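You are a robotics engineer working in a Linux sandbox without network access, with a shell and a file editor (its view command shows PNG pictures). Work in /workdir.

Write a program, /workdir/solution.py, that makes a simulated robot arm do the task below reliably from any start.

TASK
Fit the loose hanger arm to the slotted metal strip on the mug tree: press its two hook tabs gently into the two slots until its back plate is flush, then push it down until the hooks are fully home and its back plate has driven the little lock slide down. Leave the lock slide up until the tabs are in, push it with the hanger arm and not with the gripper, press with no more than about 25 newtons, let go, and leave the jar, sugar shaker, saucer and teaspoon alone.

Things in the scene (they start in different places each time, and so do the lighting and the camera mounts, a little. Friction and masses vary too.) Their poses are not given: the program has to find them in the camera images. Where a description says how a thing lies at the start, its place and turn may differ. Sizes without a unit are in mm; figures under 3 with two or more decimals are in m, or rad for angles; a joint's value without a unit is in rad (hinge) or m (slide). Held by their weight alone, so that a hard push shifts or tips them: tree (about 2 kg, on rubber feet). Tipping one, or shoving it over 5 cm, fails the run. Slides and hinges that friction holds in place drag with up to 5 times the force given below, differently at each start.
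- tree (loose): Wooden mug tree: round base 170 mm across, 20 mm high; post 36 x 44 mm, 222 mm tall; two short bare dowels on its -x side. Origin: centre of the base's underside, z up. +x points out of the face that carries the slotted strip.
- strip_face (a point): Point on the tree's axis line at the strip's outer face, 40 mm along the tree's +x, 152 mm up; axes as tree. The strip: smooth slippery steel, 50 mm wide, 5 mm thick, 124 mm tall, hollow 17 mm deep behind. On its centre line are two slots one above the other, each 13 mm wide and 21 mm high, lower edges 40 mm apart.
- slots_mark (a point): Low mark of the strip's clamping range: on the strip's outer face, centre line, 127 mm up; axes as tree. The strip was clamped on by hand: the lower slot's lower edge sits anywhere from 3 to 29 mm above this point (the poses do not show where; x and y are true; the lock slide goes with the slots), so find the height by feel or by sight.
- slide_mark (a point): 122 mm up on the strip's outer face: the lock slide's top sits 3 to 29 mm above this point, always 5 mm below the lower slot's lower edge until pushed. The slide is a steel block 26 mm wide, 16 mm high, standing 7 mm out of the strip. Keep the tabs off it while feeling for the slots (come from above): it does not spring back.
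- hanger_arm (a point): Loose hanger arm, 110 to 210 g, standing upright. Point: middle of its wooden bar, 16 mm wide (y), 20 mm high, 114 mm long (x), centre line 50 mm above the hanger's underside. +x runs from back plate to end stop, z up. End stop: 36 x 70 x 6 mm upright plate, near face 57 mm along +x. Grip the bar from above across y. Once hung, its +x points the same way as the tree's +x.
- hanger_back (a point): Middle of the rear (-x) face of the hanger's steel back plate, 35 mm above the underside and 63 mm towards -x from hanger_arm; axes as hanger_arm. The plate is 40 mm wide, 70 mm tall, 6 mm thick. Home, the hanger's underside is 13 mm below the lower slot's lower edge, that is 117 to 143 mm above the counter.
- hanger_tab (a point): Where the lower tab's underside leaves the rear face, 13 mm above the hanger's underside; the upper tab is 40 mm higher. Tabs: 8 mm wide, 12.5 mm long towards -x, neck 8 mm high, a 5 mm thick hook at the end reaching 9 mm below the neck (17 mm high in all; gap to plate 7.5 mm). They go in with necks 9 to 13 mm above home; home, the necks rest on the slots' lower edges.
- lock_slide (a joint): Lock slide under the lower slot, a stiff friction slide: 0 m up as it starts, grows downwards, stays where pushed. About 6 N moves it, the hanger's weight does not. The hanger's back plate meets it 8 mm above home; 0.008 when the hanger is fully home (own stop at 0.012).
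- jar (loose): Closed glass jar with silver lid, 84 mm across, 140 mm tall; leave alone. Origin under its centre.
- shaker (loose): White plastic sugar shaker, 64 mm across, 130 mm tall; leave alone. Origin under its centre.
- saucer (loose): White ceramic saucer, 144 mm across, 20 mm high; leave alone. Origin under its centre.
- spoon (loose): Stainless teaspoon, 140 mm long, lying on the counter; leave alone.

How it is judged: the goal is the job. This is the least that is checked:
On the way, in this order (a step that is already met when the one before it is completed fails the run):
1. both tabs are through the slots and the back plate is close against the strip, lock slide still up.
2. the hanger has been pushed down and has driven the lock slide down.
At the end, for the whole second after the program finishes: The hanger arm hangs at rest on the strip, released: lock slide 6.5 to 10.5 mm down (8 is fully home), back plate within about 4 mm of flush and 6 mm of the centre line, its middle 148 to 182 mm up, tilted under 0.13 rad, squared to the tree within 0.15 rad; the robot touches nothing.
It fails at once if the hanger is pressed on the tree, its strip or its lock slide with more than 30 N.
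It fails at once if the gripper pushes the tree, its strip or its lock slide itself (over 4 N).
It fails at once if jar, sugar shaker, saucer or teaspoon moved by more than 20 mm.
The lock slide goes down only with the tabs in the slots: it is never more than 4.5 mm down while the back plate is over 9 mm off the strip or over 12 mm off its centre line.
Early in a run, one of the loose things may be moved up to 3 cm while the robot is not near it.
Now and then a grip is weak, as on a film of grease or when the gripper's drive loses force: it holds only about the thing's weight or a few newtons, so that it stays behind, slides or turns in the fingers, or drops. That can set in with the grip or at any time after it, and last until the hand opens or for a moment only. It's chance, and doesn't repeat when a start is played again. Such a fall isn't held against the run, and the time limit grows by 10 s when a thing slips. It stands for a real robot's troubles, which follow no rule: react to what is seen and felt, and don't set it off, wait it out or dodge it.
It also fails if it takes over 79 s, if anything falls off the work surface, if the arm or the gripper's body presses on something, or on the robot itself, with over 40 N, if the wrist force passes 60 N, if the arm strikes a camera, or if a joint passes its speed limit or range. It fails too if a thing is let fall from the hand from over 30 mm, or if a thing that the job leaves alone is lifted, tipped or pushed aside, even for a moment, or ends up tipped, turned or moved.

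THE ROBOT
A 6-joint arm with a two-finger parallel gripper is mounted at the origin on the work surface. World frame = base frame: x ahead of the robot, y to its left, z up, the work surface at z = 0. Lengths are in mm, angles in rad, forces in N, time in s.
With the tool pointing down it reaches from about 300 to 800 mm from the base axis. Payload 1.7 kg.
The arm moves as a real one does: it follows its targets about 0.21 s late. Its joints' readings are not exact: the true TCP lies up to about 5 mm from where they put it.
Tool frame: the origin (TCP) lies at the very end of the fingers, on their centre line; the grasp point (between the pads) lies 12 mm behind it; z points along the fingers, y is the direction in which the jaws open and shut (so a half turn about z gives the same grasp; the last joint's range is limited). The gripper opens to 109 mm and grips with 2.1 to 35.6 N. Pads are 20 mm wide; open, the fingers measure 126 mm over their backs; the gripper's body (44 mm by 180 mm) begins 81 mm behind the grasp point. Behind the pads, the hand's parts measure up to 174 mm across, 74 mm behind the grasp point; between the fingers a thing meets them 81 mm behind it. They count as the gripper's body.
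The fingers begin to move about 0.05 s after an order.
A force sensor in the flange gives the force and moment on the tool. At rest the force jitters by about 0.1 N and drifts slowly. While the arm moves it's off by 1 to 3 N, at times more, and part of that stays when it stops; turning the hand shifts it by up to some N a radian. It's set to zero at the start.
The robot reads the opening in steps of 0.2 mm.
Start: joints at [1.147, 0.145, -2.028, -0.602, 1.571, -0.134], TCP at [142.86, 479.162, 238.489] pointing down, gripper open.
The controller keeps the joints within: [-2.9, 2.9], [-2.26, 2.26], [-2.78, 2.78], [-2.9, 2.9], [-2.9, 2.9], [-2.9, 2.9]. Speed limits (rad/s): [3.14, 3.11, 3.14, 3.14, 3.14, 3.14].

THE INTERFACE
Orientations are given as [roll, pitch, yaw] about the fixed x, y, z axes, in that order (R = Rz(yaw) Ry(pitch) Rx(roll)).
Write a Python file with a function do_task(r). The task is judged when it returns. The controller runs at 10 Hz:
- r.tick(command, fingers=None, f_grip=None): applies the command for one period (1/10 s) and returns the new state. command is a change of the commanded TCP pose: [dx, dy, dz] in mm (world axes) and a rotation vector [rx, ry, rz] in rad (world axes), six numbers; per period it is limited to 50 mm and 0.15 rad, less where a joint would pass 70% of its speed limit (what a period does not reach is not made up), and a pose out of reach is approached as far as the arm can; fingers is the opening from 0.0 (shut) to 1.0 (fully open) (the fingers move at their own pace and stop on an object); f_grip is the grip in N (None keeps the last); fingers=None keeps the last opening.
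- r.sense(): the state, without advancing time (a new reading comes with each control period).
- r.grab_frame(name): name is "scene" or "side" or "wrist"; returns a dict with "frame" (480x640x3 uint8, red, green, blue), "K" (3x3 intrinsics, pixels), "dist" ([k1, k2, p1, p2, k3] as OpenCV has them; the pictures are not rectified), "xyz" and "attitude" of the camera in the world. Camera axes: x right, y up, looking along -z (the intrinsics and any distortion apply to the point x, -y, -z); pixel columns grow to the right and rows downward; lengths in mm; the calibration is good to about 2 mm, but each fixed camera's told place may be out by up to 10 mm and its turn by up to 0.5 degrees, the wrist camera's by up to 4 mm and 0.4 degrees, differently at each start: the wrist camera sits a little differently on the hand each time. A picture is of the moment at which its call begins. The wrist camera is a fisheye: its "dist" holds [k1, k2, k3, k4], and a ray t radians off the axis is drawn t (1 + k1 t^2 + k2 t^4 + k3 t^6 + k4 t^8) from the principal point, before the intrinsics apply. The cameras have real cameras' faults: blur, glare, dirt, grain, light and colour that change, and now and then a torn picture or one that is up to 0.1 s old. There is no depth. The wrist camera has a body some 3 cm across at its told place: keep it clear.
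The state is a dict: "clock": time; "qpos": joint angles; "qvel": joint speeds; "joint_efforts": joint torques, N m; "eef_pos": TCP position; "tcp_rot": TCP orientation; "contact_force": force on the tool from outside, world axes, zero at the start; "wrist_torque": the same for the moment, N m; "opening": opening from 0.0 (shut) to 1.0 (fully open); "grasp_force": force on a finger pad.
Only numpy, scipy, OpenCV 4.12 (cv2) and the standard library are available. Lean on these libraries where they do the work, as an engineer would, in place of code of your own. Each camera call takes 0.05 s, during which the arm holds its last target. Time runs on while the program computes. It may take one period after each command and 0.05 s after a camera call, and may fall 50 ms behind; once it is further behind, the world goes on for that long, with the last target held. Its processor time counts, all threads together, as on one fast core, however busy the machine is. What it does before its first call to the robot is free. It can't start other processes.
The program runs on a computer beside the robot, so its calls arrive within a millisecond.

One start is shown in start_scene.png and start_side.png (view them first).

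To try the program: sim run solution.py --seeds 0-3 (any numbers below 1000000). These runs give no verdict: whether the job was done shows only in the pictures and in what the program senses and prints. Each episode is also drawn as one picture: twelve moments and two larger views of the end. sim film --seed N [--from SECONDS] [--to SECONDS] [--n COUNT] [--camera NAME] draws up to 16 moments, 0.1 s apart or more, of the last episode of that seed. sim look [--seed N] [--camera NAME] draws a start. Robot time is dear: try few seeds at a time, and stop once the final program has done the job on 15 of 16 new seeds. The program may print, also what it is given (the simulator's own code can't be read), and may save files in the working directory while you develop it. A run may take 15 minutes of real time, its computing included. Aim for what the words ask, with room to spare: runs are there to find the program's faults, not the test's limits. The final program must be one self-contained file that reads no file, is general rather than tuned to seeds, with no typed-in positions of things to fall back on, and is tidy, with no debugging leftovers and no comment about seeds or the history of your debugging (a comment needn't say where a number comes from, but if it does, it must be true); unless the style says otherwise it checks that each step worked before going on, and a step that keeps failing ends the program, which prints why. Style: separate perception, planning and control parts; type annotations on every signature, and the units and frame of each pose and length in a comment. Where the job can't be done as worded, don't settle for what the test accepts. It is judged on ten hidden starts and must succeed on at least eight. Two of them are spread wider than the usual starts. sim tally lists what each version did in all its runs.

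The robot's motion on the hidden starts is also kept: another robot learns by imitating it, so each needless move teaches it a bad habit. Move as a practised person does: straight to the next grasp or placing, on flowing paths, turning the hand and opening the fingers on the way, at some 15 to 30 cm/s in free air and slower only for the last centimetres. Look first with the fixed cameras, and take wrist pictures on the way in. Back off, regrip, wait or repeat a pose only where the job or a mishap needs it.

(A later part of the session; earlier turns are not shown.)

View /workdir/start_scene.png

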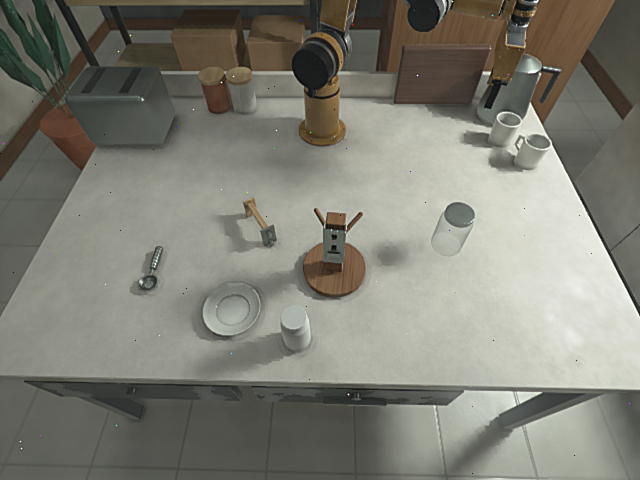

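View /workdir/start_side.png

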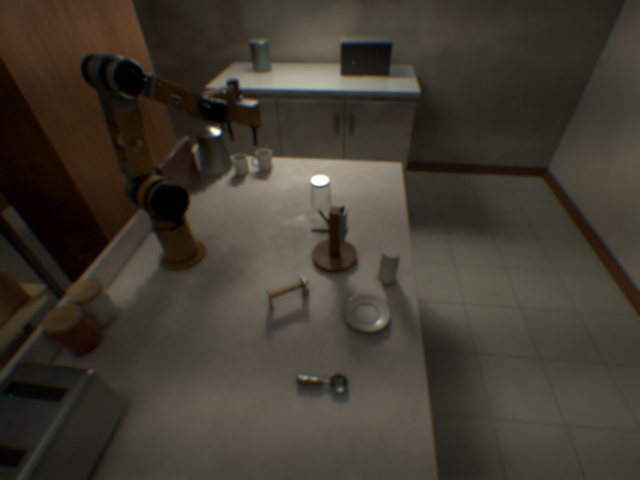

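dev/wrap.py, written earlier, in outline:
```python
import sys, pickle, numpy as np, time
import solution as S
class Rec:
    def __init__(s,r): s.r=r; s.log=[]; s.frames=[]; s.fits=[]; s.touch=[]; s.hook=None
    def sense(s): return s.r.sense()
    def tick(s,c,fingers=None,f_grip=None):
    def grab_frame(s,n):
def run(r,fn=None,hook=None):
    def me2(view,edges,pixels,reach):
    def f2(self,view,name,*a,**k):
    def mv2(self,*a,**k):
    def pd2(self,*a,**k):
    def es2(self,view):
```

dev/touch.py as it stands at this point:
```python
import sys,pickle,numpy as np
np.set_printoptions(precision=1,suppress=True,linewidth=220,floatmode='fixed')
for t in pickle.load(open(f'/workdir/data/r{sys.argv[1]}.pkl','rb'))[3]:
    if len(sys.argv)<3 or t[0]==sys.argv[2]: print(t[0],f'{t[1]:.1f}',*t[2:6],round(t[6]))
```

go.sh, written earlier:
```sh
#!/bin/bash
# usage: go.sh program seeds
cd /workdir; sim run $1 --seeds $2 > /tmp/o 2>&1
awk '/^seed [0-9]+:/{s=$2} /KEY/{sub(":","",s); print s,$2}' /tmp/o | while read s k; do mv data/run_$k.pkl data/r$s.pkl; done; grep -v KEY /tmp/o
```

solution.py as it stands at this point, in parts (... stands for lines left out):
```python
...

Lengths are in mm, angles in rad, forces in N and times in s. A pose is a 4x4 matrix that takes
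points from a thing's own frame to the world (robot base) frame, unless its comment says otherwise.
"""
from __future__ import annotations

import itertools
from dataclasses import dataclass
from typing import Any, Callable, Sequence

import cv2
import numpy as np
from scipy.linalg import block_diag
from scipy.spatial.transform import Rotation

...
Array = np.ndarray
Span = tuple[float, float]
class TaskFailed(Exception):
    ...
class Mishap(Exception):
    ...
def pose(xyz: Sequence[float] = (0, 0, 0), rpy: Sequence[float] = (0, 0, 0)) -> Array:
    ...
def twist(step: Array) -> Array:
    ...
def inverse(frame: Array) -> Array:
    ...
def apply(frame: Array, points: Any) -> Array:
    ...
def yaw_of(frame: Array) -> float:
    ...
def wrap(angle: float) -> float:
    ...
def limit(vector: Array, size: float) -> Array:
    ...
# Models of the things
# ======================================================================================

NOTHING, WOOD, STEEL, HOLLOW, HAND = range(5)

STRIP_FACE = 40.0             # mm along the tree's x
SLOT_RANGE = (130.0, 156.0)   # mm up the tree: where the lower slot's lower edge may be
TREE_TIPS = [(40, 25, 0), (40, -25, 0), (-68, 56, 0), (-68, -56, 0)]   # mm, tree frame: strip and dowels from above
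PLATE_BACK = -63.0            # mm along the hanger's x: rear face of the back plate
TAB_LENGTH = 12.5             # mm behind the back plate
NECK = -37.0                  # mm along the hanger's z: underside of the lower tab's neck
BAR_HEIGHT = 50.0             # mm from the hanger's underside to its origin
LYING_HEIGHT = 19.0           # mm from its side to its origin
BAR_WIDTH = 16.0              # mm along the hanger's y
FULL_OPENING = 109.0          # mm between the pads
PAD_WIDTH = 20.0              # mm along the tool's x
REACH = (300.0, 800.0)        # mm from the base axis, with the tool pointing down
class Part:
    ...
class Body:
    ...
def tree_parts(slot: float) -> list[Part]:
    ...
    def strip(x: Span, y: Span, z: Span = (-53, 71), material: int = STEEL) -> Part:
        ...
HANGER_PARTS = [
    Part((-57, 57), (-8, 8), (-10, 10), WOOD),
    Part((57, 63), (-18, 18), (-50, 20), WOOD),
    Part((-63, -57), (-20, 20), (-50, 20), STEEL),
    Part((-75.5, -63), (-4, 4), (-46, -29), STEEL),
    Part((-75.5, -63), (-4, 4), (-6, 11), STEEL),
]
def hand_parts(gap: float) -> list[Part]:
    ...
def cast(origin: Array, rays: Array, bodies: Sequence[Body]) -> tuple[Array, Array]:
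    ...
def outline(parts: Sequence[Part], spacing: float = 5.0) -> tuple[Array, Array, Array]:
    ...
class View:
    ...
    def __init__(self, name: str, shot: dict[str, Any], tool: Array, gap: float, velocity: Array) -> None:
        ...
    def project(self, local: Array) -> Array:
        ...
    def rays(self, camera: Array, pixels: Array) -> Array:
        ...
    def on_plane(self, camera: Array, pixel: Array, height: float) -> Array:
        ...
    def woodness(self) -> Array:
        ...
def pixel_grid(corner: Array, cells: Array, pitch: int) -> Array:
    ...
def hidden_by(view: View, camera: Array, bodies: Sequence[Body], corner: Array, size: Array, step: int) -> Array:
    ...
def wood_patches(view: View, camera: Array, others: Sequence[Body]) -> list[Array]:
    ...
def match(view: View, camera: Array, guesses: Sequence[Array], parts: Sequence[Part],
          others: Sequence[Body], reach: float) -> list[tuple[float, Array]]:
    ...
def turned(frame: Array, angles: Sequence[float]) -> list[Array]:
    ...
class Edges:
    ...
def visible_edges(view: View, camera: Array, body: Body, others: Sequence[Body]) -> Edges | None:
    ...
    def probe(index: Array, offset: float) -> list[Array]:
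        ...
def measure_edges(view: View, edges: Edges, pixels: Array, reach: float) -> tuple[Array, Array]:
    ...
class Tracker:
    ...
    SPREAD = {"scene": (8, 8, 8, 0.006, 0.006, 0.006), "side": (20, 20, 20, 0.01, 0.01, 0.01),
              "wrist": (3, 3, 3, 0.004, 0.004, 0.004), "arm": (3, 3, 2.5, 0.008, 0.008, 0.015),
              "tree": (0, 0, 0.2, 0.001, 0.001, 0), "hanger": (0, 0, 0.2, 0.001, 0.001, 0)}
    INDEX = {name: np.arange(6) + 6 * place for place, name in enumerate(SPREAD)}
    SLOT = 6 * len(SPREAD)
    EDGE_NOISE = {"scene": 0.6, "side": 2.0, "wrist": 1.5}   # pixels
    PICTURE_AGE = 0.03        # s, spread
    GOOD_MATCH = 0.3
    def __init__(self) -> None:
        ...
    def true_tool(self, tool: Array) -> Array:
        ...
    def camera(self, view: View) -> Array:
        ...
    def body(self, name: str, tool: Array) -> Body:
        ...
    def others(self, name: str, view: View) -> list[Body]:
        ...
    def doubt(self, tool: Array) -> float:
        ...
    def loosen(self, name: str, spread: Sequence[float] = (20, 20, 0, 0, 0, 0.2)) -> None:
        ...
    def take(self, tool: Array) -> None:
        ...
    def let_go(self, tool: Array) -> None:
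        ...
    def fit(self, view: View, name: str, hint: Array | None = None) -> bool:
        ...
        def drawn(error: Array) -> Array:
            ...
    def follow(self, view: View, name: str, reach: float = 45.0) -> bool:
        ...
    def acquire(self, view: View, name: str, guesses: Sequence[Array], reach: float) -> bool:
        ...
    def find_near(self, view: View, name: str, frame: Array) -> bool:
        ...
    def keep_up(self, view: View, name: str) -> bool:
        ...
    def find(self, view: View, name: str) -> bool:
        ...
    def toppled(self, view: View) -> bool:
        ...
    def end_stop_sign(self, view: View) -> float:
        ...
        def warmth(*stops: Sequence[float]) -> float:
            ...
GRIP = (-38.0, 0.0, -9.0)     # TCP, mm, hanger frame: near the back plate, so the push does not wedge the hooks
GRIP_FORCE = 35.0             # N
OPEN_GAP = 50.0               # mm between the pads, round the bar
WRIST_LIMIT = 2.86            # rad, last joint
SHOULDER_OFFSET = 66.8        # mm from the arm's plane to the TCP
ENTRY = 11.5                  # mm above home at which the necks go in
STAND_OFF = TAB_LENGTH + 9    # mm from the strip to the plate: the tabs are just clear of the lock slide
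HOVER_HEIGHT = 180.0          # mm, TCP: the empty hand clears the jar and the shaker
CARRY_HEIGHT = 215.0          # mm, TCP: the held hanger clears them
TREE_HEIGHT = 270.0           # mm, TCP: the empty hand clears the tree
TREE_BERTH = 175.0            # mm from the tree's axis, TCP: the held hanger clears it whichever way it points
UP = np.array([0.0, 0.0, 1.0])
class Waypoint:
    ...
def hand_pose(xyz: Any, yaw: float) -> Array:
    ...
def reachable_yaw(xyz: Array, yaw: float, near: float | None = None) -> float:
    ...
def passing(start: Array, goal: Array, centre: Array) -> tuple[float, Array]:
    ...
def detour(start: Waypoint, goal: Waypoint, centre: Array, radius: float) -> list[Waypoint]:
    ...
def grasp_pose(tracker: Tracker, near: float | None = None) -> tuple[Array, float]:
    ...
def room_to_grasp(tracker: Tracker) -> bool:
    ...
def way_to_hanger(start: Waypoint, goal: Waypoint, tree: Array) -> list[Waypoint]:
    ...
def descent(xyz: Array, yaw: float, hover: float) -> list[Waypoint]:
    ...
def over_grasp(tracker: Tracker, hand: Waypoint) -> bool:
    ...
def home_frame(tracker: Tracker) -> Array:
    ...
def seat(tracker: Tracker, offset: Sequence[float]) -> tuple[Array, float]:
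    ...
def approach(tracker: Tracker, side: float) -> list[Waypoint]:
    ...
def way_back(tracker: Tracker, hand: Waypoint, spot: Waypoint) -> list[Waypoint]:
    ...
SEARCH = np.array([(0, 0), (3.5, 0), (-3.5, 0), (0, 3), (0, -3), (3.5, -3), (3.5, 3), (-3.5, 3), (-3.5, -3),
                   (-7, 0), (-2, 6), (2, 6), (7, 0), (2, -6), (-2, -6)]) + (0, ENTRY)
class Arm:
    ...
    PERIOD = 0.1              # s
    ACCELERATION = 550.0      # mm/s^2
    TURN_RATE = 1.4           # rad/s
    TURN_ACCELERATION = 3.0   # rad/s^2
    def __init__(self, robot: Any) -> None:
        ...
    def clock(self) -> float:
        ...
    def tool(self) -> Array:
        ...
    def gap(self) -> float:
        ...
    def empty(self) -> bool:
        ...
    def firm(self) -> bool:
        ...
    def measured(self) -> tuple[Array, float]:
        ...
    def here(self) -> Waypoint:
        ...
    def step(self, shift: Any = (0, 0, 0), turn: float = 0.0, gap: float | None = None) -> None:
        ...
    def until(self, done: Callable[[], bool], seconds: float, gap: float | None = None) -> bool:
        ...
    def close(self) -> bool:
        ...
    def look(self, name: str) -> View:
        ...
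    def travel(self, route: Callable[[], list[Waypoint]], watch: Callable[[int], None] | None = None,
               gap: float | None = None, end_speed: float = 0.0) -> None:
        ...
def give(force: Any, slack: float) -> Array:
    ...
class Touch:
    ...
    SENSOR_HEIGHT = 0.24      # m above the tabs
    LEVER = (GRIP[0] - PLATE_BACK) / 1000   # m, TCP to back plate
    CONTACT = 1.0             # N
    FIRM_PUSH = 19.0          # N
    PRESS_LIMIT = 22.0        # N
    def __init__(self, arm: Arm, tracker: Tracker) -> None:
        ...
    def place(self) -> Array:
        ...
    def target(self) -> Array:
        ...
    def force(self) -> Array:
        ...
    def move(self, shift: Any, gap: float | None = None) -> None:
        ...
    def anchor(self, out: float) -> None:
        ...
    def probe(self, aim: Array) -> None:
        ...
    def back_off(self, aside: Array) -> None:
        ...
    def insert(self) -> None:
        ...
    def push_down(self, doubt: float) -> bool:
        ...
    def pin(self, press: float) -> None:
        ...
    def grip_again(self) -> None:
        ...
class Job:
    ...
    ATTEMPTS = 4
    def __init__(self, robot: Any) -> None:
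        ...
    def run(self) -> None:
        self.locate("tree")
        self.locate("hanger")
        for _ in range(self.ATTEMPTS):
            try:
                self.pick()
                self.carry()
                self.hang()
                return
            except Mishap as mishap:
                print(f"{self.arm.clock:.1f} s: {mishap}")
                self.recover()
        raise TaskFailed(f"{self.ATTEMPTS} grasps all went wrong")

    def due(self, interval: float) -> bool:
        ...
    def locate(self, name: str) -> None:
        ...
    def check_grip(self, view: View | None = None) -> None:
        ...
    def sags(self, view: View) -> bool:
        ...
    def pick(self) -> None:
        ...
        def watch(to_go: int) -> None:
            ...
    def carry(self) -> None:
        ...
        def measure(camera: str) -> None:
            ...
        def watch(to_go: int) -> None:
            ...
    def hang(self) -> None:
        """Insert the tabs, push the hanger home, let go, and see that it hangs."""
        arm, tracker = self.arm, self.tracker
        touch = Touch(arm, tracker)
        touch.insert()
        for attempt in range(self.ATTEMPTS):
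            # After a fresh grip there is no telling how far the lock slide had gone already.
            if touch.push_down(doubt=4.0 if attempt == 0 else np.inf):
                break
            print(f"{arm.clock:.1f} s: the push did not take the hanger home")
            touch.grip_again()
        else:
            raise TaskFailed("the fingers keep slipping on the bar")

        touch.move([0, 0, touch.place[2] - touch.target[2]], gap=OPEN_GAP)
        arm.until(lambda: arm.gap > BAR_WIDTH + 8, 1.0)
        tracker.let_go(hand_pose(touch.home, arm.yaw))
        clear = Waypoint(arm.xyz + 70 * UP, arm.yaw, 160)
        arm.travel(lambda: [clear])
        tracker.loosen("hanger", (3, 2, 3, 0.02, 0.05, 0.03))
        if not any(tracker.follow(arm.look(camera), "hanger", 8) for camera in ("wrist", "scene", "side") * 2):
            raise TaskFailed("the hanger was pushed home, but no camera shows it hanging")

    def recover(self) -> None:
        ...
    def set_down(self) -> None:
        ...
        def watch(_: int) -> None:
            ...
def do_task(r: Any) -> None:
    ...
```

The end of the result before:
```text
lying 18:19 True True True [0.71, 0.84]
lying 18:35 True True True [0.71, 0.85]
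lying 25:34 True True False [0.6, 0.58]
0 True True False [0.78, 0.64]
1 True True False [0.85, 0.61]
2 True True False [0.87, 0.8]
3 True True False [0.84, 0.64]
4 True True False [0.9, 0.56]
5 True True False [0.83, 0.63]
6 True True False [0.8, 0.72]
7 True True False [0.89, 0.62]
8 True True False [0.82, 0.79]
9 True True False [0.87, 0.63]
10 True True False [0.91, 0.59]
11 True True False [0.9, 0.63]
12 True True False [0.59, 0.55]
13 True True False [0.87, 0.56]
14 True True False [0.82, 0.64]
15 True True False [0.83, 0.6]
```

```bash
cd /workdir; awk 'length>120{print FILENAME": "FNR": "length}' solution.py; python3 -m pyflakes solution.py 2>&1 | head; python3 - <<'E'
import ast,re
src=open('solution.py').read(); t=ast.parse(src)
for n in ast.walk(t):
    if isinstance(n,ast.FunctionDef):
        miss=[a.arg for a in n.args.args+([n.args.vararg] if n.args.vararg else []) if a.annotation is None and a.arg!='self']
        if miss or n.returns is None: print('unannotated',n.name,miss)
names=set()
for n in ast.walk(t):
    if isinstance(n,(ast.FunctionDef,ast.ClassDef)): names.add(n.name)
    if isinstance(n,ast.Name) and isinstance(n.ctx,ast.Store): names.add(n.id)
print('used once:',[x for x in names if len(re.findall(r'\b'+x+r'\b',src))<2])
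E
sed -n '/^# Planning/,/^class Job/p' solution.py
```

```text
used once: ['do_task']
# Planning
# ======================================================================================

GRIP = (-38.0, 0.0, -9.0)     # TCP, mm, hanger frame: near the back plate, so the push does not wedge the hooks
GRIP_FORCE = 35.0             # N
OPEN_GAP = 50.0               # mm between the pads, round the bar
WRIST_LIMIT = 2.86            # rad, last joint
SHOULDER_OFFSET = 66.8        # mm from the arm's plane to the TCP
ENTRY = 11.5                  # mm above home at which the necks go in
STAND_OFF = TAB_LENGTH + 9    # mm from the strip to the plate: the tabs are just clear of the lock slide
HOVER_HEIGHT = 180.0          # mm, TCP: the empty hand clears the jar and the shaker
CARRY_HEIGHT = 215.0          # mm, TCP: the held hanger clears them
TREE_HEIGHT = 270.0           # mm, TCP: the empty hand clears the tree
TREE_BERTH = 175.0            # mm from the tree's axis, TCP: the held hanger clears it whichever way it points
UP = np.array([0.0, 0.0, 1.0])


@dataclass
class Waypoint:
    xyz: Array                # TCP as the joints tell it, mm, world
    yaw: float                # of the tool, pointing down; rad, world, not wrapped
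    speed: float              # mm/s on the way to it
    blend: float = 0.0        # mm before it at which the path bends off to the next


def hand_pose(xyz: Any, yaw: float) -> Array:
    """TCP pose, pointing down."""
    return pose(xyz, (np.pi, 0, yaw))


def reachable_yaw(xyz: Array, yaw: float, near: float | None = None) -> float:
    """The tool yaw closest to `yaw` that the last joint allows at `xyz` (mm, world), on the same turn as `near`."""
    base = np.arctan2(xyz[1], xyz[0]) - np.arcsin(SHOULDER_OFFSET / np.hypot(xyz[0], xyz[1]))
    centre = base if near is None else near
    return float(np.clip(centre + wrap(yaw - centre), base - WRIST_LIMIT, base + WRIST_LIMIT))


def passing(start: Array, goal: Array, centre: Array) -> tuple[float, Array]:
    """How far along a line (0 to 1) it is nearest to `centre`, and its level offset (mm, world) there."""
    line, origin = (goal - start) * (1, 1, 0), (start - centre) * (1, 1, 0)
    share = float(np.clip(-(origin @ line) / max(line @ line, 1.0), 0, 1))
    return share, origin + share * line


def detour(start: Waypoint, goal: Waypoint, centre: Array, radius: float) -> list[Waypoint]:
    """A waypoint that keeps the path `radius` mm from the upright through `centre`, if one is needed."""
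    share, offset = passing(start.xyz, goal.xyz, centre)
    distance = np.linalg.norm(offset)
    if distance > radius or not 0.1 < share < 0.9:
        return []
    xyz = start.xyz + share * (goal.xyz - start.xyz) + offset * ((radius + 20) / distance - 1)
    return [Waypoint(xyz, start.yaw + share * (goal.yaw - start.yaw), goal.speed, 60)]


def grasp_pose(tracker: Tracker, near: float | None = None) -> tuple[Array, float]:
    """TCP position (mm, world) and yaw for the grasp, with the wrist camera over the end stop.

    Where the last joint cannot turn that far, the closing fingers turn the hanger the rest of the way.
    """
    xyz = apply(tracker.frames["hanger"], GRIP) - tracker.frames["arm"][:3, 3]
    return xyz, reachable_yaw(xyz, yaw_of(tracker.frames["hanger"]), near)


def room_to_grasp(tracker: Tracker) -> bool:
    """Whether the grasp is within reach, with the gripper's body and the wrist camera clear of the tree."""
    xyz, yaw = grasp_pose(tracker)
    tips = apply(inverse(hand_pose(xyz, yaw)) @ tracker.frames["tree"], TREE_TIPS)[:, :2]   # mm, tool frame
    from_body = np.linalg.norm(np.maximum(np.abs(tips) - (22, 92), 0), axis=1)
    from_camera = np.linalg.norm(tips - (73, 0), axis=1) - 20
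    return min(*from_body, *from_camera) > 6 and np.hypot(*xyz[:2]) < REACH[1]


def way_to_hanger(start: Waypoint, goal: Waypoint, tree: Array) -> list[Waypoint]:
    """Waypoints, if any are needed, that keep the empty hand within reach and over the tree."""
    way = detour(start, goal, np.zeros(3), REACH[0] + 30)
    last = way[-1] if way else start
    share, offset = passing(last.xyz, goal.xyz, tree)
    if np.linalg.norm(offset) < 130 and share > 0:
        share = min(0.85, share + 110 / np.linalg.norm(goal.xyz - last.xyz))
        way.append(Waypoint(last.xyz + share * (goal.xyz - last.xyz), last.yaw + share * (goal.yaw - last.yaw),
                            goal.speed, 50))
        for point in way:
            point.xyz[2] = TREE_HEIGHT
    return way


def descent(xyz: Array, yaw: float, hover: float) -> list[Waypoint]:
    """Down onto the grasp at `xyz` (mm, world) from the height `hover` (mm)."""
    return [Waypoint(np.r_[xyz[:2], hover], yaw, 280, 45),
            Waypoint(np.r_[xyz[:2], min(hover, xyz[2] + 40)], yaw, 180, 15),
            Waypoint(xyz, yaw, 90)]


def over_grasp(tracker: Tracker, hand: Waypoint) -> bool:
    """Whether the open hand can go straight to the grasp."""
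    xyz, yaw = grasp_pose(tracker, hand.yaw)
    return np.linalg.norm((xyz - hand.xyz)[:2]) < 10 and abs(yaw - hand.yaw) < 0.2


def home_frame(tracker: Tracker) -> Array:
    """Level frame at the middle of the lower slot's lower edge: x out of the strip, z up."""
    tree = tracker.frames["tree"]
    return pose(apply(tree, (STRIP_FACE, 0, tracker.slot)), (0, 0, yaw_of(tree)))


def seat(tracker: Tracker, offset: Sequence[float]) -> tuple[Array, float]:
    """TCP position (mm, world) and yaw that put the held hanger's lower neck at `offset` (mm, home frame)."""
    home = home_frame(tracker)
    hanger = tracker.body("hanger", hand_pose((0, 0, 0), yaw_of(home))).frame
    return apply(home, offset) - apply(hanger, (PLATE_BACK, 0, NECK)), yaw_of(home)


def approach(tracker: Tracker, side: float) -> list[Waypoint]:
    """From the tree's `side` (+1: its +y) to the front of the slots.

    The last stretch is straight and nearly level: a joint that reverses sticks for a few mm.
    """
    return [Waypoint(*seat(tracker, (75, side * 45, ENTRY + 45)), 260, 30),
            Waypoint(*seat(tracker, (54, 0, ENTRY + 15)), 130, 8),
            Waypoint(*seat(tracker, (STAND_OFF, 0, ENTRY)), 45)]


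def way_back(tracker: Tracker, hand: Waypoint, spot: Waypoint) -> list[Waypoint]:
    """With a hanger that may be sagging in the fingers, back to just over the grasp at `spot`."""
    way: list[Waypoint] = []
    if np.linalg.norm((hand.xyz - spot.xyz)[:2]) > 20:
        outward, xyz, height = home_frame(tracker)[:3, 0], hand.xyz, CARRY_HEIGHT + 30
        offset = xyz - seat(tracker, (0, 0, ENTRY))[0]
        if np.linalg.norm(offset) < 28:       # draw the tabs out of the slots first
            xyz = xyz + (32 - offset @ outward) * outward
            way.append(Waypoint(xyz, hand.yaw, 40, 4))
        way.append(Waypoint(np.r_[xyz[:2], height], hand.yaw, 150, 35))
        over = Waypoint(np.r_[spot.xyz[:2], height], spot.yaw, 220, 35)
        way += detour(way[-1], over, tracker.frames["tree"][:3, 3], TREE_BERTH) + [over]
    return way + [Waypoint(np.r_[spot.xyz[:2], min(hand.xyz[2], spot.xyz[2] + 45)], spot.yaw, 180)]


# Where to try the tabs, in turn: (y, z), mm, home frame. They have 5 mm of play in y and 4 mm in z.
SEARCH = np.array([(0, 0), (3.5, 0), (-3.5, 0), (0, 3), (0, -3), (3.5, -3), (3.5, 3), (-3.5, 3), (-3.5, -3),
                   (-7, 0), (-2, 6), (2, 6), (7, 0), (2, -6), (-2, -6)]) + (0, ENTRY)


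# ======================================================================================
# Control
# ======================================================================================

class Arm:
    """Smooth moves of the hand, which always points down."""
    PERIOD = 0.1              # s
    ACCELERATION = 550.0      # mm/s^2
    TURN_RATE = 1.4           # rad/s
    TURN_ACCELERATION = 3.0   # rad/s^2

    def __init__(self, robot: Any) -> None:
        self.robot = robot
        self.state = robot.sense()
        self.velocity = np.zeros(3)                    # measured TCP velocity, mm/s, world
        self.sent = self.clock                         # when the last command went out
        self.xyz, self.yaw = self.measured()           # commanded TCP: mm and rad, world

    @property
    def clock(self) -> float:
        return self.state["clock"]

    @property
    def tool(self) -> Array:
        return pose(self.state["eef_pos"], self.state["tcp_rot"])

    @property
    def gap(self) -> float:
        return self.state["opening"] * FULL_OPENING

    @property
    def empty(self) -> bool:
        return self.gap < BAR_WIDTH - 4

    @property
    def firm(self) -> bool:
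        return self.state["grasp_force"] > 0.8 * GRIP_FORCE

    def measured(self) -> tuple[Array, float]:
        """TCP position (mm, world) and yaw (not wrapped)."""
        return np.array(self.state["eef_pos"], float), float(self.state["qpos"][0] - self.state["qpos"][5])

    def here(self) -> Waypoint:
        return Waypoint(self.xyz.copy(), self.yaw, 0.0)

    def step(self, shift: Any = (0, 0, 0), turn: float = 0.0, gap: float | None = None) -> None:
        """One period: shift (mm, world) and turn the target, and set the gap (mm) between the pads."""
        before, self.sent = self.state, self.clock
        self.state = self.robot.tick([*shift, 0.0, 0.0, turn], None if gap is None else gap / FULL_OPENING, GRIP_FORCE)
        self.xyz, self.yaw = self.xyz + shift, self.yaw + turn
        self.velocity = (self.state["eef_pos"] - before["eef_pos"]) / (self.clock - before["clock"])

    def until(self, done: Callable[[], bool], seconds: float, gap: float | None = None) -> bool:
        """Hold the target until a condition is met; False if it takes longer than `seconds`."""
        deadline = self.clock + seconds
        while not done() and self.clock < deadline:
            self.step(gap=gap)
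        return done()

    def close(self) -> bool:
        """Close the fingers; True if they grip the bar firmly and squarely."""
        self.until(lambda: self.gap < BAR_WIDTH + 0.6, 1.2, gap=0.0)
        return self.until(lambda: self.firm, 0.15) and abs(self.gap - BAR_WIDTH) < 0.6

    def look(self, name: str) -> View:
        self.state = self.robot.sense()
        view = View(name, self.robot.grab_frame(name), self.tool, self.gap, self.velocity)
        self.state = self.robot.sense()
        return view

    def travel(self, route: Callable[[], list[Waypoint]], watch: Callable[[int], None] | None = None,
               gap: float | None = None, end_speed: float = 0.0) -> None:
        """Follow a route that may shift on the way, calling `watch` each period with the number of legs to go."""
        leg, velocity, spin = 0, np.zeros(3), 0.0
        while True:
            points = route()
            goal, to_go = points[leg], len(points) - 1 - leg
            ahead, turn = goal.xyz - self.xyz, goal.yaw - self.yaw
            distance, angle = max(float(np.linalg.norm(ahead)), 1e-6), max(abs(turn), 1e-6)
            if to_go and distance < max(goal.blend, self.PERIOD * np.linalg.norm(velocity)):
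                leg += 1
                continue
            if not to_go and distance < 3.5 and angle < 0.02:
                self.step(ahead, turn, gap)
                return
            span = float(np.clip(self.clock - self.sent, self.PERIOD, 1.5 * self.PERIOD))   # longer after a picture
            onward = min(goal.speed, points[leg + 1].speed) if to_go else end_speed
            speed = min(goal.speed, np.sqrt(onward ** 2 + 1.2 * self.ACCELERATION * (distance - goal.blend)),
                        distance / span, (distance - goal.blend / 2) * self.TURN_RATE / angle)
            rate = min(self.TURN_RATE, angle / span, np.sqrt(self.TURN_ACCELERATION * angle),
                       1.3 * angle * max(speed, 20) / max(distance - goal.blend, 1))
            velocity = velocity + limit(ahead / distance * speed - velocity, self.ACCELERATION * span)
            spin += np.clip(np.sign(turn) * rate - spin, -self.TURN_ACCELERATION * span, self.TURN_ACCELERATION * span)
            self.step(limit(velocity * span, 48.0), float(np.clip(spin * span, -0.148, 0.148)), gap)
            if watch:
                watch(to_go)


def give(force: Any, slack: float) -> Array:
    """Step (mm) that yields to the part of a force (N) beyond `slack`."""
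    return np.clip(0.2 * (force - np.clip(force, -slack, slack)), -0.6, 0.6)


class Touch:
    """Moves of the held hanger by feel. Places are its lower neck's (mm) and forces (N) are in the home frame."""
    SENSOR_HEIGHT = 0.24      # m above the tabs
    LEVER = (GRIP[0] - PLATE_BACK) / 1000   # m, TCP to back plate
    CONTACT = 1.0             # N
    FIRM_PUSH = 19.0          # N
    PRESS_LIMIT = 22.0        # N

    def __init__(self, arm: Arm, tracker: Tracker) -> None:
        self.arm = arm
        self.axes = home_frame(tracker)[:3, :3]
        self.home = seat(tracker, (0, 0, 0))[0]        # TCP, mm, world
        self.zero = arm.state["contact_force"], arm.state["wrist_torque"]
        self.weak = False                              # the grip has faltered since it was taken

    @property
    def place(self) -> Array:
        return (self.arm.state["eef_pos"] - self.home) @ self.axes

    @property
    def target(self) -> Array:
        return (self.arm.xyz - self.home) @ self.axes

    @property
    def force(self) -> Array:
        """The level part comes from the moment, which is much steadier than the force reading."""
        lift = (self.arm.state["contact_force"] - self.zero[0])[2]
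        moment = (self.arm.state["wrist_torque"] - self.zero[1]) @ self.axes
        return np.r_[np.array([lift * self.LEVER - moment[1], moment[0]]) / self.SENSOR_HEIGHT, lift]

    def move(self, shift: Any, gap: float | None = None) -> None:
        self.arm.step(self.axes @ shift, gap=gap)
        self.weak |= not self.arm.firm
        if self.arm.empty:
            raise Mishap("the hanger dropped at the strip")

    def anchor(self, out: float) -> None:
        """The tabs are in the slots with the plate `out` mm off the strip: reckon places from here on."""
        self.home = self.home + self.axes @ (self.place - (out, 0, ENTRY))

    def probe(self, aim: Array) -> None:
        """Advance, lined up on `aim` (y, z), until something is met or the grip falters."""
        while self.force[0] < self.CONTACT and not self.weak:
            place, force, lead = self.place, self.force, self.target[0]
            if min(place[0], lead + 4) < -6:
                raise Mishap("the strip is not where the hanger should meet it")
            if place[0] > TAB_LENGTH + 2 and force[2] < 2.5:
                aside = limit(0.25 * (aim - place[1:]), 0.4)
            else:
                aside = [give(force[1], 0.8), give(force[2], 1.5)]
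            contact_near = abs(lead - TAB_LENGTH + 1) < 3.5 or lead < 2.5
            self.move([-0.8 if contact_near else -1.6, *aside])

    def back_off(self, aside: Array) -> None:
        """Draw the tabs' tips back beyond the lock slide, then shift by `aside` (y, z)."""
        for share in (0.5, 1.0):
            self.move([share * (STAND_OFF + 3 - self.target[0]), 0, 0])
        self.arm.until(lambda: self.place[0] > STAND_OFF - 3, 0.8)
        self.move([0, *aside])

    def insert(self) -> None:
        """Put the tabs through the slots until the plate is flush, probing for the slots if they are missed."""
        for index, aim in enumerate(SEARCH):
            if index:
                self.back_off(aim - SEARCH[index - 1])
            self.probe(aim)
            out = self.place[0]
            if self.weak and out < TAB_LENGTH - 3:     # the slots hold the tabs, so a fresh grip can be taken here
                return self.anchor(out)
            if self.weak:
                raise Mishap("the grip has gone weak")
            if out < TAB_LENGTH / 2:
                return self.anchor(0.0)
        raise Mishap("the tabs did not find the slots")

    def push_down(self, doubt: float) -> bool:
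        """Push until the necks rest on the slots' edges; False if the grip fails or they stop over `doubt` mm up."""
        drag: list[float] = []    # N, while the lock slide moves
        met = -np.inf             # z at which the load came on
        shift = [0.2 * (self.place - self.target)[0], 0, -2.0]
        while not self.weak and self.place[2] > -5 and self.target[2] > -20:
            self.move(shift)
            force, low = self.force, self.place[2] < doubt
            stalled = self.arm.velocity[2] > -3.5
            if force[2] > 4:
                met = max(met, self.place[2])
                drag += [] if stalled else [force[2]]
            enough = np.median(drag) + 5.0 if len(drag) > 3 else self.FIRM_PUSH
            if np.linalg.norm(force) > self.PRESS_LIMIT or (low and stalled and force[2] > enough):
                print(f"{self.arm.clock:.1f} s: pushed {met - self.place[2]:.1f} mm under load, up to {force[2]:.0f} N")
                return low
            slack = 1.5 if force[2] > 4 else 6.0      # the load will bend the arm away from the strip
            shift = [*give(force[:2], slack), -1.0 if force[2] < 14 and self.place[2] > 4.5 else -0.6]
        return False

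    def pin(self, press: float) -> None:
        """Advance until the hand presses with `press` N or the fingers' sides must be at the back plate."""
        plate = PLATE_BACK + 6 + PAD_WIDTH / 2 - GRIP[0]
        while self.force[0] < press and self.target[0] > plate - 4.5:
            self.move([-1.2, 0, np.clip(ENTRY - 3.5 - self.target[2], -1.0, 3.0)])

    def grip_again(self) -> None:
        """Take a fresh grip while the fingers' sides keep the back plate from tipping off the strip."""
        self.pin(4.0)
        self.move([0, 0, ENTRY - 3.5 - self.target[2]], gap=BAR_WIDTH + 8)
        self.arm.until(lambda: self.arm.gap > BAR_WIDTH + 6, 0.5)
        self.pin(2.0)
        self.arm.until(lambda: self.place[2] > ENTRY - 6, 0.5)
        self.weak = not self.arm.close()


# ======================================================================================
# The job
# ======================================================================================

class Job:
```

```bash
cd /workdir/dev; cat > kin.py <<'E'
import pickle,glob,numpy as np
np.set_printoptions(precision=2,suppress=True,linewidth=200)
Q=[];P=[]
for s in (0,12,13,14,15,17,18,25,28,36,50,53):
    log=pickle.load(open(f'../data/r{s}.pkl','rb'))[0]
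    q=np.array([l[2]['qpos'] for l in log]); p=np.array([l[2]['eef_pos'] for l in log]); Q+=[q];P+=[p]
    print(s,'max r',np.hypot(p[:,0],p[:,1]).max().round(),'max qvel',np.abs([l[2]['qvel'] for l in log]).max(0),'elbow',q[:,2].max().round(2))
Q=np.vstack(Q);P=np.vstack(P); r=P[:,0]*np.cos(Q[:,0])+P[:,1]*np.sin(Q[:,0])
for sg in (1,-1):
    a=Q[:,1]; b=Q[:,1]+sg*Q[:,2]
    A=np.c_[np.exp(1j*a),np.exp(1j*b),np.ones(len(a))]; x,res,*_=np.linalg.lstsq(A,r+1j*P[:,2],rcond=None); print(sg,x,np.abs(x),np.sqrt(res/len(a)))
    A=A.conj(); x,res,*_=np.linalg.lstsq(A,r+1j*P[:,2],rcond=None); print(sg,x,np.abs(x),np.sqrt(res/len(a)))
E
python3 kin.py
```

```text
0 max r 615.0 max qvel [0.79 0.65 0.42 0.72 0.01 1.57] elbow -1.65
12 max r 772.0 max qvel [0.42 0.44 0.69 0.61 0.07 1.46] elbow -0.85
13 max r 669.0 max qvel [0.58 0.5  0.42 0.74 0.07 0.52] elbow -1.42
14 max r 711.0 max qvel [0.55 0.4  0.58 0.6  0.03 0.99] elbow -1.27
15 max r 560.0 max qvel [0.8  0.65 0.43 0.78 0.02 1.05] elbow -1.86
17 max r 768.0 max qvel [0.76 0.72 1.04 0.96 0.06 0.62] elbow -0.92
18 max r 682.0 max qvel [0.56 0.52 0.41 0.78 0.01 1.26] elbow -1.47
25 max r 751.0 max qvel [0.79 0.52 0.69 0.78 0.   1.43] elbow -1.09
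28 max r 610.0 max qvel [0.64 0.53 0.44 0.69 0.03 1.28] elbow -1.71
36 max r 651.0 max qvel [0.73 0.55 0.62 0.64 0.01 1.16] elbow -1.57
50 max r 701.0 max qvel [0.81 0.78 0.88 1.1  0.01 1.01] elbow -1.28
53 max r 615.0 max qvel [0.55 0.45 0.42 0.69 0.03 1.91] elbow -1.72
1 [-295.56+168.56j  199.42 +79.92j  800.47+303.41j] [340.25 214.83 856.05] [50.28]
1 [428.73+308.48j  73.97+223.09j 242.91  -8.5j ] [528.18 235.03 243.06] [34.49]
-1 [-224.34-222.14j  270.64 -13.91j  832.87+250.42j] [315.71 271.   869.7 ] [37.68]
-1 [ -0.15+360.99j   0.02+291.84j 203.3  +46.85j] [360.99 291.84 208.62] [1.56]
```

```bash
cd /workdir; python3 - <<'E'
s=open('solution.py').read()
def rep(a,b):
    global s
    assert s.count(a)==1,(s.count(a),a)
    s=s.replace(a,b)
rep('''    blend: float = 0.0        # mm before it at which the path bends off to the next
''','''    blend: float = 0.0        # mm before it at which the path bends off to the next

    def within_reach(self) -> Waypoint:
        return replace(self, xyz=np.r_[limit(self.xyz[:2], REACH[1]), self.xyz[2]])
''')
rep("from dataclasses import dataclass\n","from dataclasses import dataclass, replace\n")
rep("goal.speed, 60)]","goal.speed, 60).within_reach()]")
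rep("260, 30),\n","260, 30).within_reach(),\n")
rep("    The last stretch is straight and nearly level: a joint that reverses sticks for a few mm.\n","    The last stretch is straight, because a joint that reverses sticks for a few mm.\n")
a=s.index('    def push_down('); b=s.index('    def pin(')
s=s[:a]+'''    def push_down(self) -> bool:
        """Push until the necks rest on the slots' edges; False if the grip fails or the hanger sticks before."""
        drag: list[float] = []    # N, while the lock slide moves
        start = None              # z at which the lock slide would be fully up
        shift = [0.2 * (self.place - self.target)[0], 0, -2.0]
        while not self.weak and self.place[2] > -5 and self.target[2] > -20:
            self.move(shift)
            force, height = self.force, self.place[2]
            loaded, stalled = force[2] > 4, self.arm.velocity[2] > -3.5
            if loaded:
                start = height + self.driven if start is None else start
                self.driven = start - height
                if not stalled:
                    drag.append(force[2])
            far_enough = self.driven > SLIDE_TRAVEL - 2.5
            enough = np.median(drag) + 5.0 if len(drag) > 3 else self.FIRM_PUSH
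            if np.linalg.norm(force) > self.PRESS_LIMIT or (far_enough and stalled and force[2] > enough):
                return far_enough
            slack = 1.5 if loaded else 6.0            # the load will bend the arm away from the strip
            shift = [*give(force[:2], slack), -1.0 if force[2] < 14 and height > 4.5 else -0.6]
        return False

'''+s[b:]
rep('''        self.weak = False                              # the grip has faltered since it was taken
''','''        self.weak = False                              # the grip has faltered since it was taken
        self.driven = 0.0                              # mm the hand has gone down under load
''')
rep("TREE_TIPS = ","SLIDE_TRAVEL = 8.0            # mm that the lock slide goes down as the hanger goes home\nTREE_TIPS = ")
rep('''        for attempt in range(self.ATTEMPTS):
            # After a fresh grip there is no telling how far the lock slide had gone already.
            if touch.push_down(doubt=4.0 if attempt == 0 else np.inf):
                break
''','''        for _ in range(self.ATTEMPTS):
            if touch.push_down():
                break
''')
rep('''            raise TaskFailed("the fingers keep slipping on the bar")

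''','''            raise TaskFailed("the hanger keeps sticking above home or slipping in the fingers")
        print(f"{arm.clock:.1f} s: pushed down {touch.driven:.1f} mm under load, to a stop at {touch.force[2]:.0f} N")

''')
rep('''        self.move([0, 0, ENTRY - 3.5 - self.target[2]], gap=BAR_WIDTH + 8)''','''        self.move([0, 0, SLIDE_TRAVEL - self.target[2]], gap=BAR_WIDTH + 8)''')
rep("np.clip(ENTRY - 3.5 - self.target[2], -1.0, 3.0)","np.clip(SLIDE_TRAVEL - self.target[2], -1.0, 3.0)")
rep("self.place[2] > ENTRY - 6, 0.5","self.place[2] > SLIDE_TRAVEL - 2.5, 0.5")
rep('''        plate = PLATE_BACK + 6 + PAD_WIDTH / 2 - GRIP[0]
''','''        plate = PLATE_BACK + 6 + PAD_WIDTH / 2 - GRIP[0]      # x, mm, at which they meet its front face
''')
open('solution.py','w').write(s)
E
cat > dev/h_mid.py <<'E'
"""Emulates a slip that the finger force does not show, from halfway through the push until the hand opens."""
import sys; sys.path.insert(0,'/workdir/dev'); sys.dont_write_bytecode=True
import wrap
from wrap import S
st={'on':False,'done':False}
firm=S.Arm.firm.fget
S.Arm.firm=property(lambda a: firm(a) or (st['on'] and not a.empty))
def hook(R,fingers,f):
    if not st['done'] and R.touch and R.touch[-1][0]=='push' and R.touch[-1][3][2]<5.5: st['on']=True; st['done']=True; print('weak at',R.log[-1][2]['clock'])
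    if st['on'] and fingers is not None and fingers>0.18: st['on']=False
    return fingers,(2.1 if st['on'] else f)
def do_task(r): wrap.run(r,hook=hook)
E
dev/go.sh dev/h_mid.py 47; python3 dev/touch.py 47 push; python3 dev/touch.py 47 in | head -3
cat > dev/h_in.py <<'E'
"""Emulates a grip that goes weak with the tabs part of the way in, until the hand opens."""
import sys; sys.path.insert(0,'/workdir/dev'); sys.dont_write_bytecode=True
import wrap
st={'on':False,'done':False}
def hook(R,fingers,f):
    if not st['done'] and R.touch and R.touch[-1][3][0]<8: st['on']=True; st['done']=True; print('weak at',R.log[-1][2]['clock'])
    if st['on'] and fingers is not None and fingers>0.18: st['on']=False
    return fingers,(2.1 if st['on'] else f)
def do_task(r): wrap.run(r,hook=hook)
E
dev/go.sh dev/h_in.py 51; python3 dev/touch.py 51 push
```

```text
seed 47: ran (20.07 s, 0.07 s of it while the program computed)
  peaks (forces smoothed over 0.04 s; joint_speed as a share of its limit): {'wrist_N': 16.48, 'joint_speed': 0.24}
  printed:
    insert 9.4-11.4s flush [ 0.   0.  11.5] max |F| on the way [0.2 0.1 0.6]
    weak at 12.8167
    push ends 13.3s at [-1.8  0.3 -5.4] F [-0.3  2.7  6.4] slide met at z 8.4 drag 7.3
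    13.3 s: the push did not take the hanger home
    insert 9.4-11.4s flush [-12.1  -2.    9. ] max |F| on the way [0.2 0.1 0.6]
    push ends 17.4s at [-11.4   0.4  -3.9] F [-1.8 -3.6 17.7] slide met at z 0.9 drag 12.5
    17.4 s: pushed down 18.6 mm under load, to a stop at 18 N
    Stopped: the hanger was pushed home, but no camera shows it hanging.
    end stop 0.93 0.90 0.93 0.92 0.82 0.72 0.71 0.73 0.76
    tree shift [-15.9  19.1] fits 25 of 31 doubt 1.4
seed 47 drawn, picture: /workdir/pics/film_95_47.png
1 run
push 11.5 [-1.8 -0.4  8.3] [-0.2 -0.2 11.8] [ 5.5  0.8 -1.3] [ 6.7  1.2 -1.3] 35
push 11.6 [-1.8 -0.4  7.3] [-0.2 -0.1 11.8] [ 5.6  0.3 -0.6] [ 7.0  0.5 -0.6] 35
push 11.7 [-1.8 -0.4  6.3] [-0.0 -0.1 11.8] [ 4.9 -0.6  1.1] [ 6.2 -0.3  1.1] 35
push 11.8 [-1.8 -0.4  5.3] [ 0.0 -0.0 11.7] [ 4.3 -0.5  0.9] [ 5.5 -0.2  0.9] 35
push 11.9 [-1.8 -0.4  4.3] [ 0.0  0.0 11.5] [ 3.8 -0.4  0.8] [ 4.8 -0.1  0.8] 35
push 12.0 [-1.8 -0.4  3.3] [ 0.0  0.0 11.4] [ 4.1 -0.3  1.5] [ 5.2 -0.1  1.5] 35
push 12.1 [-1.8 -0.4  2.3] [-0.1  0.2 10.4] [ 4.8 -0.2  1.4] [5.6 0.2 1.4] 35
push 12.2 [-1.8 -0.4  1.3] [-0.1  0.3  9.3] [ 4.9 -0.1  1.5] [6.1 0.6 1.5] 35
push 12.3 [-1.8 -0.4  0.3] [0.0 0.3 8.4] [ 4.7 -0.9  4.3] [ 5.5 -0.5  4.3] 35
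push 12.4 [-1.2 -0.4 -0.7] [0.2 0.6 8.2] [ 1.4 -2.7  9.9] [ 1.3 -2.4  9.9] 35
push 12.5 [-1.2 -0.6 -1.7] [0.3 1.2 7.8] [ 0.1 -3.1 12.5] [-0.3 -2.6 12.5] 35
push 12.6 [-1.2 -1.0 -2.7] [0.4 1.4 7.0] [-0.5 -3.0 12.3] [-0.9 -2.5 12.3] 35
push 12.7 [-1.2 -1.3 -3.7] [0.3 1.4 5.9] [-0.1 -2.6 12.3] [-0.9 -2.0 12.3] 35
push 12.8 [-1.2 -1.5 -4.7] [0.3 1.3 5.1] [ 0.2 -2.3 12.3] [-0.2 -1.4 12.3] 35
push 12.9 [-1.2 -1.6 -5.7] [-0.5  0.8  2.3] [2.8 1.4 5.8] [2.2 2.1 5.8] 2
push 13.0 [-1.0 -1.6 -6.3] [-1.2  0.7 -0.5] [1.5 2.3 7.3] [-0.1  2.8  7.3] 2
push 13.1 [-1.0 -1.5 -6.9] [-1.5  0.5 -2.6] [1.3 2.6 6.1] [0.2 3.0 6.1] 2
push 13.2 [-1.0 -1.3 -7.5] [-1.7  0.3 -4.3] [1.1 2.6 6.1] [-0.0  3.0  6.1] 2
push 13.3 [-1.0 -1.1 -8.1] [-1.8  0.3 -5.4] [1.1 2.6 6.4] [-0.3  2.7  6.4] 2
push 13.4 [-2.2 -1.1 -5.1] [-1.8  0.3 -6.3] [1.2 2.5 6.6] [0.1 2.8 6.6] 2
push 13.5 [-3.4 -1.1 -2.1] [-1.9  0.2 -6.4] [1.8 2.5 7.0] [0.5 2.9 7.0] 2
push 13.6 [-4.6 -1.1  0.9] [-2.0 -0.1 -6.6] [1.8 1.8 4.5] [1.3 1.9 4.5] 2
push 13.7 [-5.8 -1.1  3.9] [-3.2 -1.6 -6.0] [ 2.0  0.4 -0.1] [ 1.2  0.3 -0.1] 2
push 13.8 [-7.0 -1.1  6.9] [-4.2 -2.4 -2.5] [ 1.8  0.5 -0.7] [ 1.6  0.7 -0.7] 2
push 13.9 [-8.2 -1.1  8.0] [-4.6 -2.5  2.5] [ 1.9  0.3 -0.3] [ 2.3  0.2 -0.3] 2
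push 14.0 [-9.4 -1.1  8.0] [-6.0 -2.2  5.6] [ 1.2 -0.5 -2.3] [ 1.2 -0.4 -2.3] 2
push 14.1 [-10.6  -1.1   8.0] [-7.4 -1.7  7.5] [ 1.9 -0.6 -1.7] [ 2.3 -0.7 -1.7] 2
push 14.2 [-11.8  -1.1   8.0] [-8.6 -1.4  8.3] [ 2.9 -0.7 -0.4] [ 3.1 -1.2 -0.4] 2
push 14.3 [-13.0  -1.1   8.0] [-9.8 -1.4  8.8] [ 6.6  0.6 -1.4] [ 8.2  0.4 -1.4] 4
push 14.4 [-13.0  -1.1   8.0] [-11.0  -1.7   8.8] [ 5.5  1.1 -0.5] [ 6.5  1.7 -0.5] 3
push 14.8 [-12.8  -1.1   6.0] [-12.1  -2.0   9.0] [ 6.9 -0.3  1.4] [ 8.3 -0.0  1.4] 35
push 14.9 [-12.6  -1.1   5.0] [-12.1  -2.0   9.0] [ 6.3 -0.8  1.4] [ 7.9 -0.5  1.4] 35
push 15.0 [-12.5  -1.1   4.0] [-12.0  -1.9   8.9] [ 5.5 -0.7  0.8] [ 7.2 -0.4  0.8] 36
push 15.1 [-12.5  -1.1   3.0] [-12.0  -1.8   8.8] [ 5.0 -0.7  1.0] [ 6.6 -0.6  1.0] 36
push 15.2 [-12.5  -1.1   2.0] [-11.9  -1.8   8.8] [ 4.5 -0.7  0.8] [ 6.4 -0.7  0.8] 36
push 15.3 [-12.5  -1.1   1.0] [-11.8  -1.6   8.7] [ 4.1 -0.3  1.3] [ 5.9 -0.1  1.3] 36
push 15.4 [-12.5  -1.1   0.0] [-11.8  -1.6   7.7] [ 3.9 -0.1  1.4] [ 5.5 -0.3  1.4] 36
push 15.5 [-12.5  -1.1  -1.0] [-11.8  -1.6   6.6] [ 3.9 -0.1  1.8] [ 5.6 -0.3  1.8] 36
push 15.6 [-12.5  -1.1  -2.0] [-11.9  -1.6   5.6] [ 4.0 -0.1  2.0] [5.5 0.1 2.0] 36
push 15.7 [-12.5  -1.1  -3.0] [-11.8  -1.6   4.6] [ 3.9 -0.2  1.5] [5.3 0.4 1.5] 36
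push 15.8 [-12.5  -1.1  -4.0] [-11.9  -1.6   3.6] [ 3.9 -0.1  1.6] [5.2 0.1 1.6] 36
push 15.9 [-12.5  -1.1  -4.6] [-11.8  -1.6   2.6] [ 3.9 -0.1  1.7] [5.5 0.2 1.7] 36
push 16.0 [-12.5  -1.1  -5.2] [-11.8  -1.6   1.7] [ 3.9 -0.1  1.7] [ 5.5 -0.1  1.7] 36
push 16.1 [-12.5  -1.1  -5.8] [-11.8  -1.6   1.0] [ 3.8 -0.2  2.8] [ 4.8 -0.2  2.8] 36
push 16.2 [-12.5  -1.1  -6.4] [-11.7  -0.9   0.9] [ 1.8 -2.1  7.9] [ 1.9 -2.2  7.9] 37
push 16.3 [-12.5  -1.2  -7.0] [-11.6   0.1   0.7] [ 0.7 -3.0 12.1] [ 0.2 -2.6 12.1] 38
push 16.4 [-12.5  -1.5  -7.6] [-11.5   0.3   0.4] [ 0.3 -2.9 12.4] [-0.4 -2.3 12.4] 38
push 16.5 [-12.5  -1.8  -8.2] [-11.5   0.3  -0.2] [ 0.9 -2.6 12.3] [ 0.5 -2.3 12.3] 38
push 16.6 [-12.5  -2.0  -8.8] [-11.6   0.3  -0.6] [ 1.2 -2.5 12.5] [ 1.2 -2.7 12.5] 38
push 16.7 [-12.5  -2.2  -9.4] [-11.6   0.3  -1.0] [ 1.5 -2.3 12.3] [ 1.6 -2.2 12.3] 38
push 16.8 [-12.5  -2.3 -10.0] [-11.6   0.2  -1.4] [ 1.8 -2.2 12.7] [ 1.9 -2.3 12.7] 38
push 16.9 [-12.4  -2.5 -10.6] [-11.6   0.2  -1.9] [ 2.1 -2.2 13.1] [ 2.2 -1.9 13.1] 38
push 17.0 [-12.3  -2.6 -11.2] [-11.6   0.2  -2.3] [ 2.2 -2.2 12.6] [ 2.3 -2.3 12.6] 39
push 17.1 [-12.2  -2.7 -11.8] [-11.6   0.2  -2.9] [ 2.2 -2.1 12.6] [ 2.4 -2.0 12.6] 39
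push 17.2 [-12.0  -2.9 -12.4] [-11.6   0.2  -3.5] [ 2.2 -2.1 12.3] [ 2.4 -2.2 12.3] 39
push 17.3 [-11.9  -3.0 -13.0] [-11.5   0.3  -3.9] [ 0.6 -3.8 16.4] [ 0.4 -4.1 16.4] 39
push 17.4 [-11.9  -3.4 -13.6] [-11.4   0.4  -3.9] [-0.6 -3.9 17.7] [-1.8 -3.6 17.7] 39
push 17.5 [-11.9  -3.4  -3.9] [-11.7   0.1  -5.0] [ 5.6 -1.0  4.5] [ 6.5 -1.0  4.5] 3
in 9.4 [19.9 -0.0 11.1] [22.3  0.4 12.8] [ 0.1 -0.0 -0.4] [ 0.6  0.5 -0.4] 35
in 9.5 [18.3 -0.1 10.8] [21.4  0.4 12.3] [ 0.2 -0.0  0.3] [0.2 0.3 0.3] 35
in 9.6 [16.7 -0.2 10.6] [20.0  0.3 11.9] [ 0.1 -0.0 -0.3] [-0.2 -0.0 -0.3] 35
seed 51: ran (16.21 s, 0.06 s of it while the program computed)
  peaks (forces smoothed over 0.04 s; joint_speed as a share of its limit): {'wrist_N': 17.56, 'joint_speed': 0.35}
  printed:
    weak at 9.9083
    insert 8.6-10.0s flush [ 6.2  0.  11.5] max |F| on the way [0.2 0.1 1.2]
    push ends 10.0s at [ 6.2  0.  11.5] F [ 0.7 -0.3  0.9] slide met at z None drag None
    10.0 s: the push did not take the hanger home
    insert 8.6-10.0s flush [-13.2   0.    9.2] max |F| on the way [0.2 0.1 1.2]
    push ends 13.8s at [-10.8  -0.8   1.1] F [-3.2  0.7 18.9] slide met at z 9.0 drag 12.7
    13.8 s: pushed down 8.0 mm under load, to a stop at 19 N
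    The hanger arm is home.
    end stop 0.67 0.65 0.68 0.63 0.86 0.90 0.89 0.81 0.86
    tree shift [4.  5.4] fits 26 of 26 doubt 1.4
seed 51 drawn, picture: /workdir/pics/film_96_51.png
1 run
push 10.1 [ 1.9 -0.5 10.0] [ 4.7 -0.0 11.6] [ 0.2 -0.0  0.3] [ 0.7 -0.8  0.3] 2
push 10.2 [ 0.7 -0.5  9.0] [ 3.5 -0.1 11.6] [ 1.5 -0.0  0.9] [ 2.3 -0.6  0.9] 2
push 10.3 [-0.5 -0.5  8.0] [ 2.6 -0.1 11.5] [ 1.5 -0.1  1.1] [ 2.0 -0.3  1.1] 2
push 10.4 [-1.7 -0.5  8.0] [ 1.1 -0.0 10.3] [ 1.4 -0.1  0.8] [ 2.2 -0.1  0.8] 2
push 10.5 [-2.9 -0.5  8.0] [-0.2 -0.0  9.3] [ 3.3 -0.5  1.2] [ 4.2 -1.3  1.2] 2
push 10.6 [-4.1 -0.5  8.0] [-1.0 -0.0  9.5] [ 3.4 -0.2  1.5] [ 4.3 -0.6  1.5] 2
push 10.7 [-5.3 -0.5  8.0] [-2.3 -0.0  9.5] [ 3.5 -0.1  1.8] [ 4.6 -0.0  1.8] 2
push 10.8 [-6.5 -0.5  8.0] [-3.6 -0.0  9.4] [ 3.6 -0.2  1.9] [ 4.5 -0.5  1.9] 2
push 10.9 [-7.7 -0.5  8.0] [-4.8  0.0  9.3] [ 3.6 -0.0  2.3] [ 5.2 -0.1  2.3] 2
push 11.0 [-8.9 -0.5  8.0] [-6.1 -0.0  9.3] [ 3.5 -0.0  2.2] [ 4.9 -0.2  2.2] 2
push 11.1 [-10.1  -0.5   8.0] [-7.4 -0.0  9.2] [ 3.6 -0.0  2.4] [ 4.6 -0.1  2.4] 2
push 11.2 [-11.3  -0.5   8.0] [-8.6  0.0  9.1] [3.5 0.0 2.7] [ 4.8 -0.3  2.7] 2
push 11.3 [-12.5  -0.5   8.0] [-9.9 -0.0  9.0] [3.5 0.0 2.3] [ 4.2 -0.2  2.3] 2
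push 11.4 [-13.7  -0.5   8.0] [-11.1   0.0   8.9] [3.5 0.0 2.2] [ 4.7 -0.4  2.2] 2
push 11.5 [-13.7  -0.5   8.0] [-12.0  -0.1   9.0] [ 5.4 -0.8  0.9] [ 7.4 -1.7  0.9] 3
push 11.9 [-13.6  -0.5   6.0] [-13.2   0.0   9.1] [ 5.7 -0.2  0.7] [ 7.5 -0.7  0.7] 36
push 12.0 [-13.6  -0.5   5.0] [-13.1   0.0   9.1] [5.1 0.1 1.6] [ 7.0 -0.4  1.6] 36
push 12.1 [-13.6  -0.5   4.0] [-13.0  -0.0   9.1] [4.2 0.6 3.4] [ 5.6 -0.1  3.4] 37
push 12.2 [-13.6  -0.5   3.0] [-12.9  -0.1   9.0] [2.2 1.0 5.4] [3.7 0.7 5.4] 37
push 12.3 [-13.5  -0.5   2.0] [-12.8  -0.2   9.0] [0.4 1.2 7.4] [1.2 0.6 7.4] 37
push 12.4 [-13.5  -0.5   1.0] [-12.7  -0.2   9.0] [-1.0  1.2  9.8] [-0.7  0.5  9.8] 37
push 12.5 [-13.5  -0.5   0.0] [-12.1  -0.4   9.0] [-1.5  0.9 12.4] [-1.5  0.1 12.4] 38
push 12.6 [-13.5  -0.5  -1.0] [-11.9  -0.5   8.5] [-1.4  0.9 12.4] [-1.8  0.2 12.4] 38
push 12.7 [-13.5  -0.5  -2.0] [-11.9  -0.5   7.5] [-1.4  0.8 12.7] [-1.5  0.4 12.7] 38
push 12.8 [-13.5  -0.5  -3.0] [-11.9  -0.5   6.5] [-1.3  0.8 12.9] [-2.0  0.6 12.9] 38
push 12.9 [-13.5  -0.5  -4.0] [-11.9  -0.5   5.4] [-1.4  0.8 12.7] [-1.9  0.6 12.7] 38
push 13.0 [-13.5  -0.5  -5.0] [-11.9  -0.5   4.4] [-1.3  0.8 13.0] [-1.9  0.5 13.0] 38
push 13.1 [-13.5  -0.5  -5.6] [-11.9  -0.5   3.4] [-1.4  0.8 12.5] [-1.8  0.5 12.5] 38
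push 13.2 [-13.5  -0.5  -6.2] [-11.9  -0.5   2.5] [-1.3  0.8 12.4] [-1.7  0.6 12.4] 38
push 13.3 [-13.5  -0.5  -6.8] [-11.8  -0.5   1.8] [-1.3  0.7 12.9] [-1.9  0.5 12.9] 38
push 13.4 [-13.5  -0.5  -7.4] [-11.9  -0.5   1.2] [-1.4  0.8 12.6] [-2.3  0.8 12.6] 38
push 13.5 [-13.5  -0.5  -8.0] [-11.6  -0.6   1.0] [-1.8  1.0 14.5] [-2.5  0.8 14.5] 39
push 13.6 [-13.5  -0.5  -8.6] [-11.3  -0.6   1.0] [-2.0  1.0 16.0] [-2.9  0.8 16.0] 39
push 13.7 [-13.6  -0.5  -9.2] [-11.0  -0.8   1.1] [-2.1  1.1 17.7] [-3.4  0.7 17.7] 40
push 13.8 [-13.7  -0.5  -9.8] [-10.8  -0.8   1.1] [-2.3  1.2 18.9] [-3.2  0.7 18.9] 40
push 13.9 [-13.7  -0.5   1.1] [-11.5  -0.6  -0.7] [ 0.7 -0.2  1.9] [ 0.9 -0.7  1.9] 0
```

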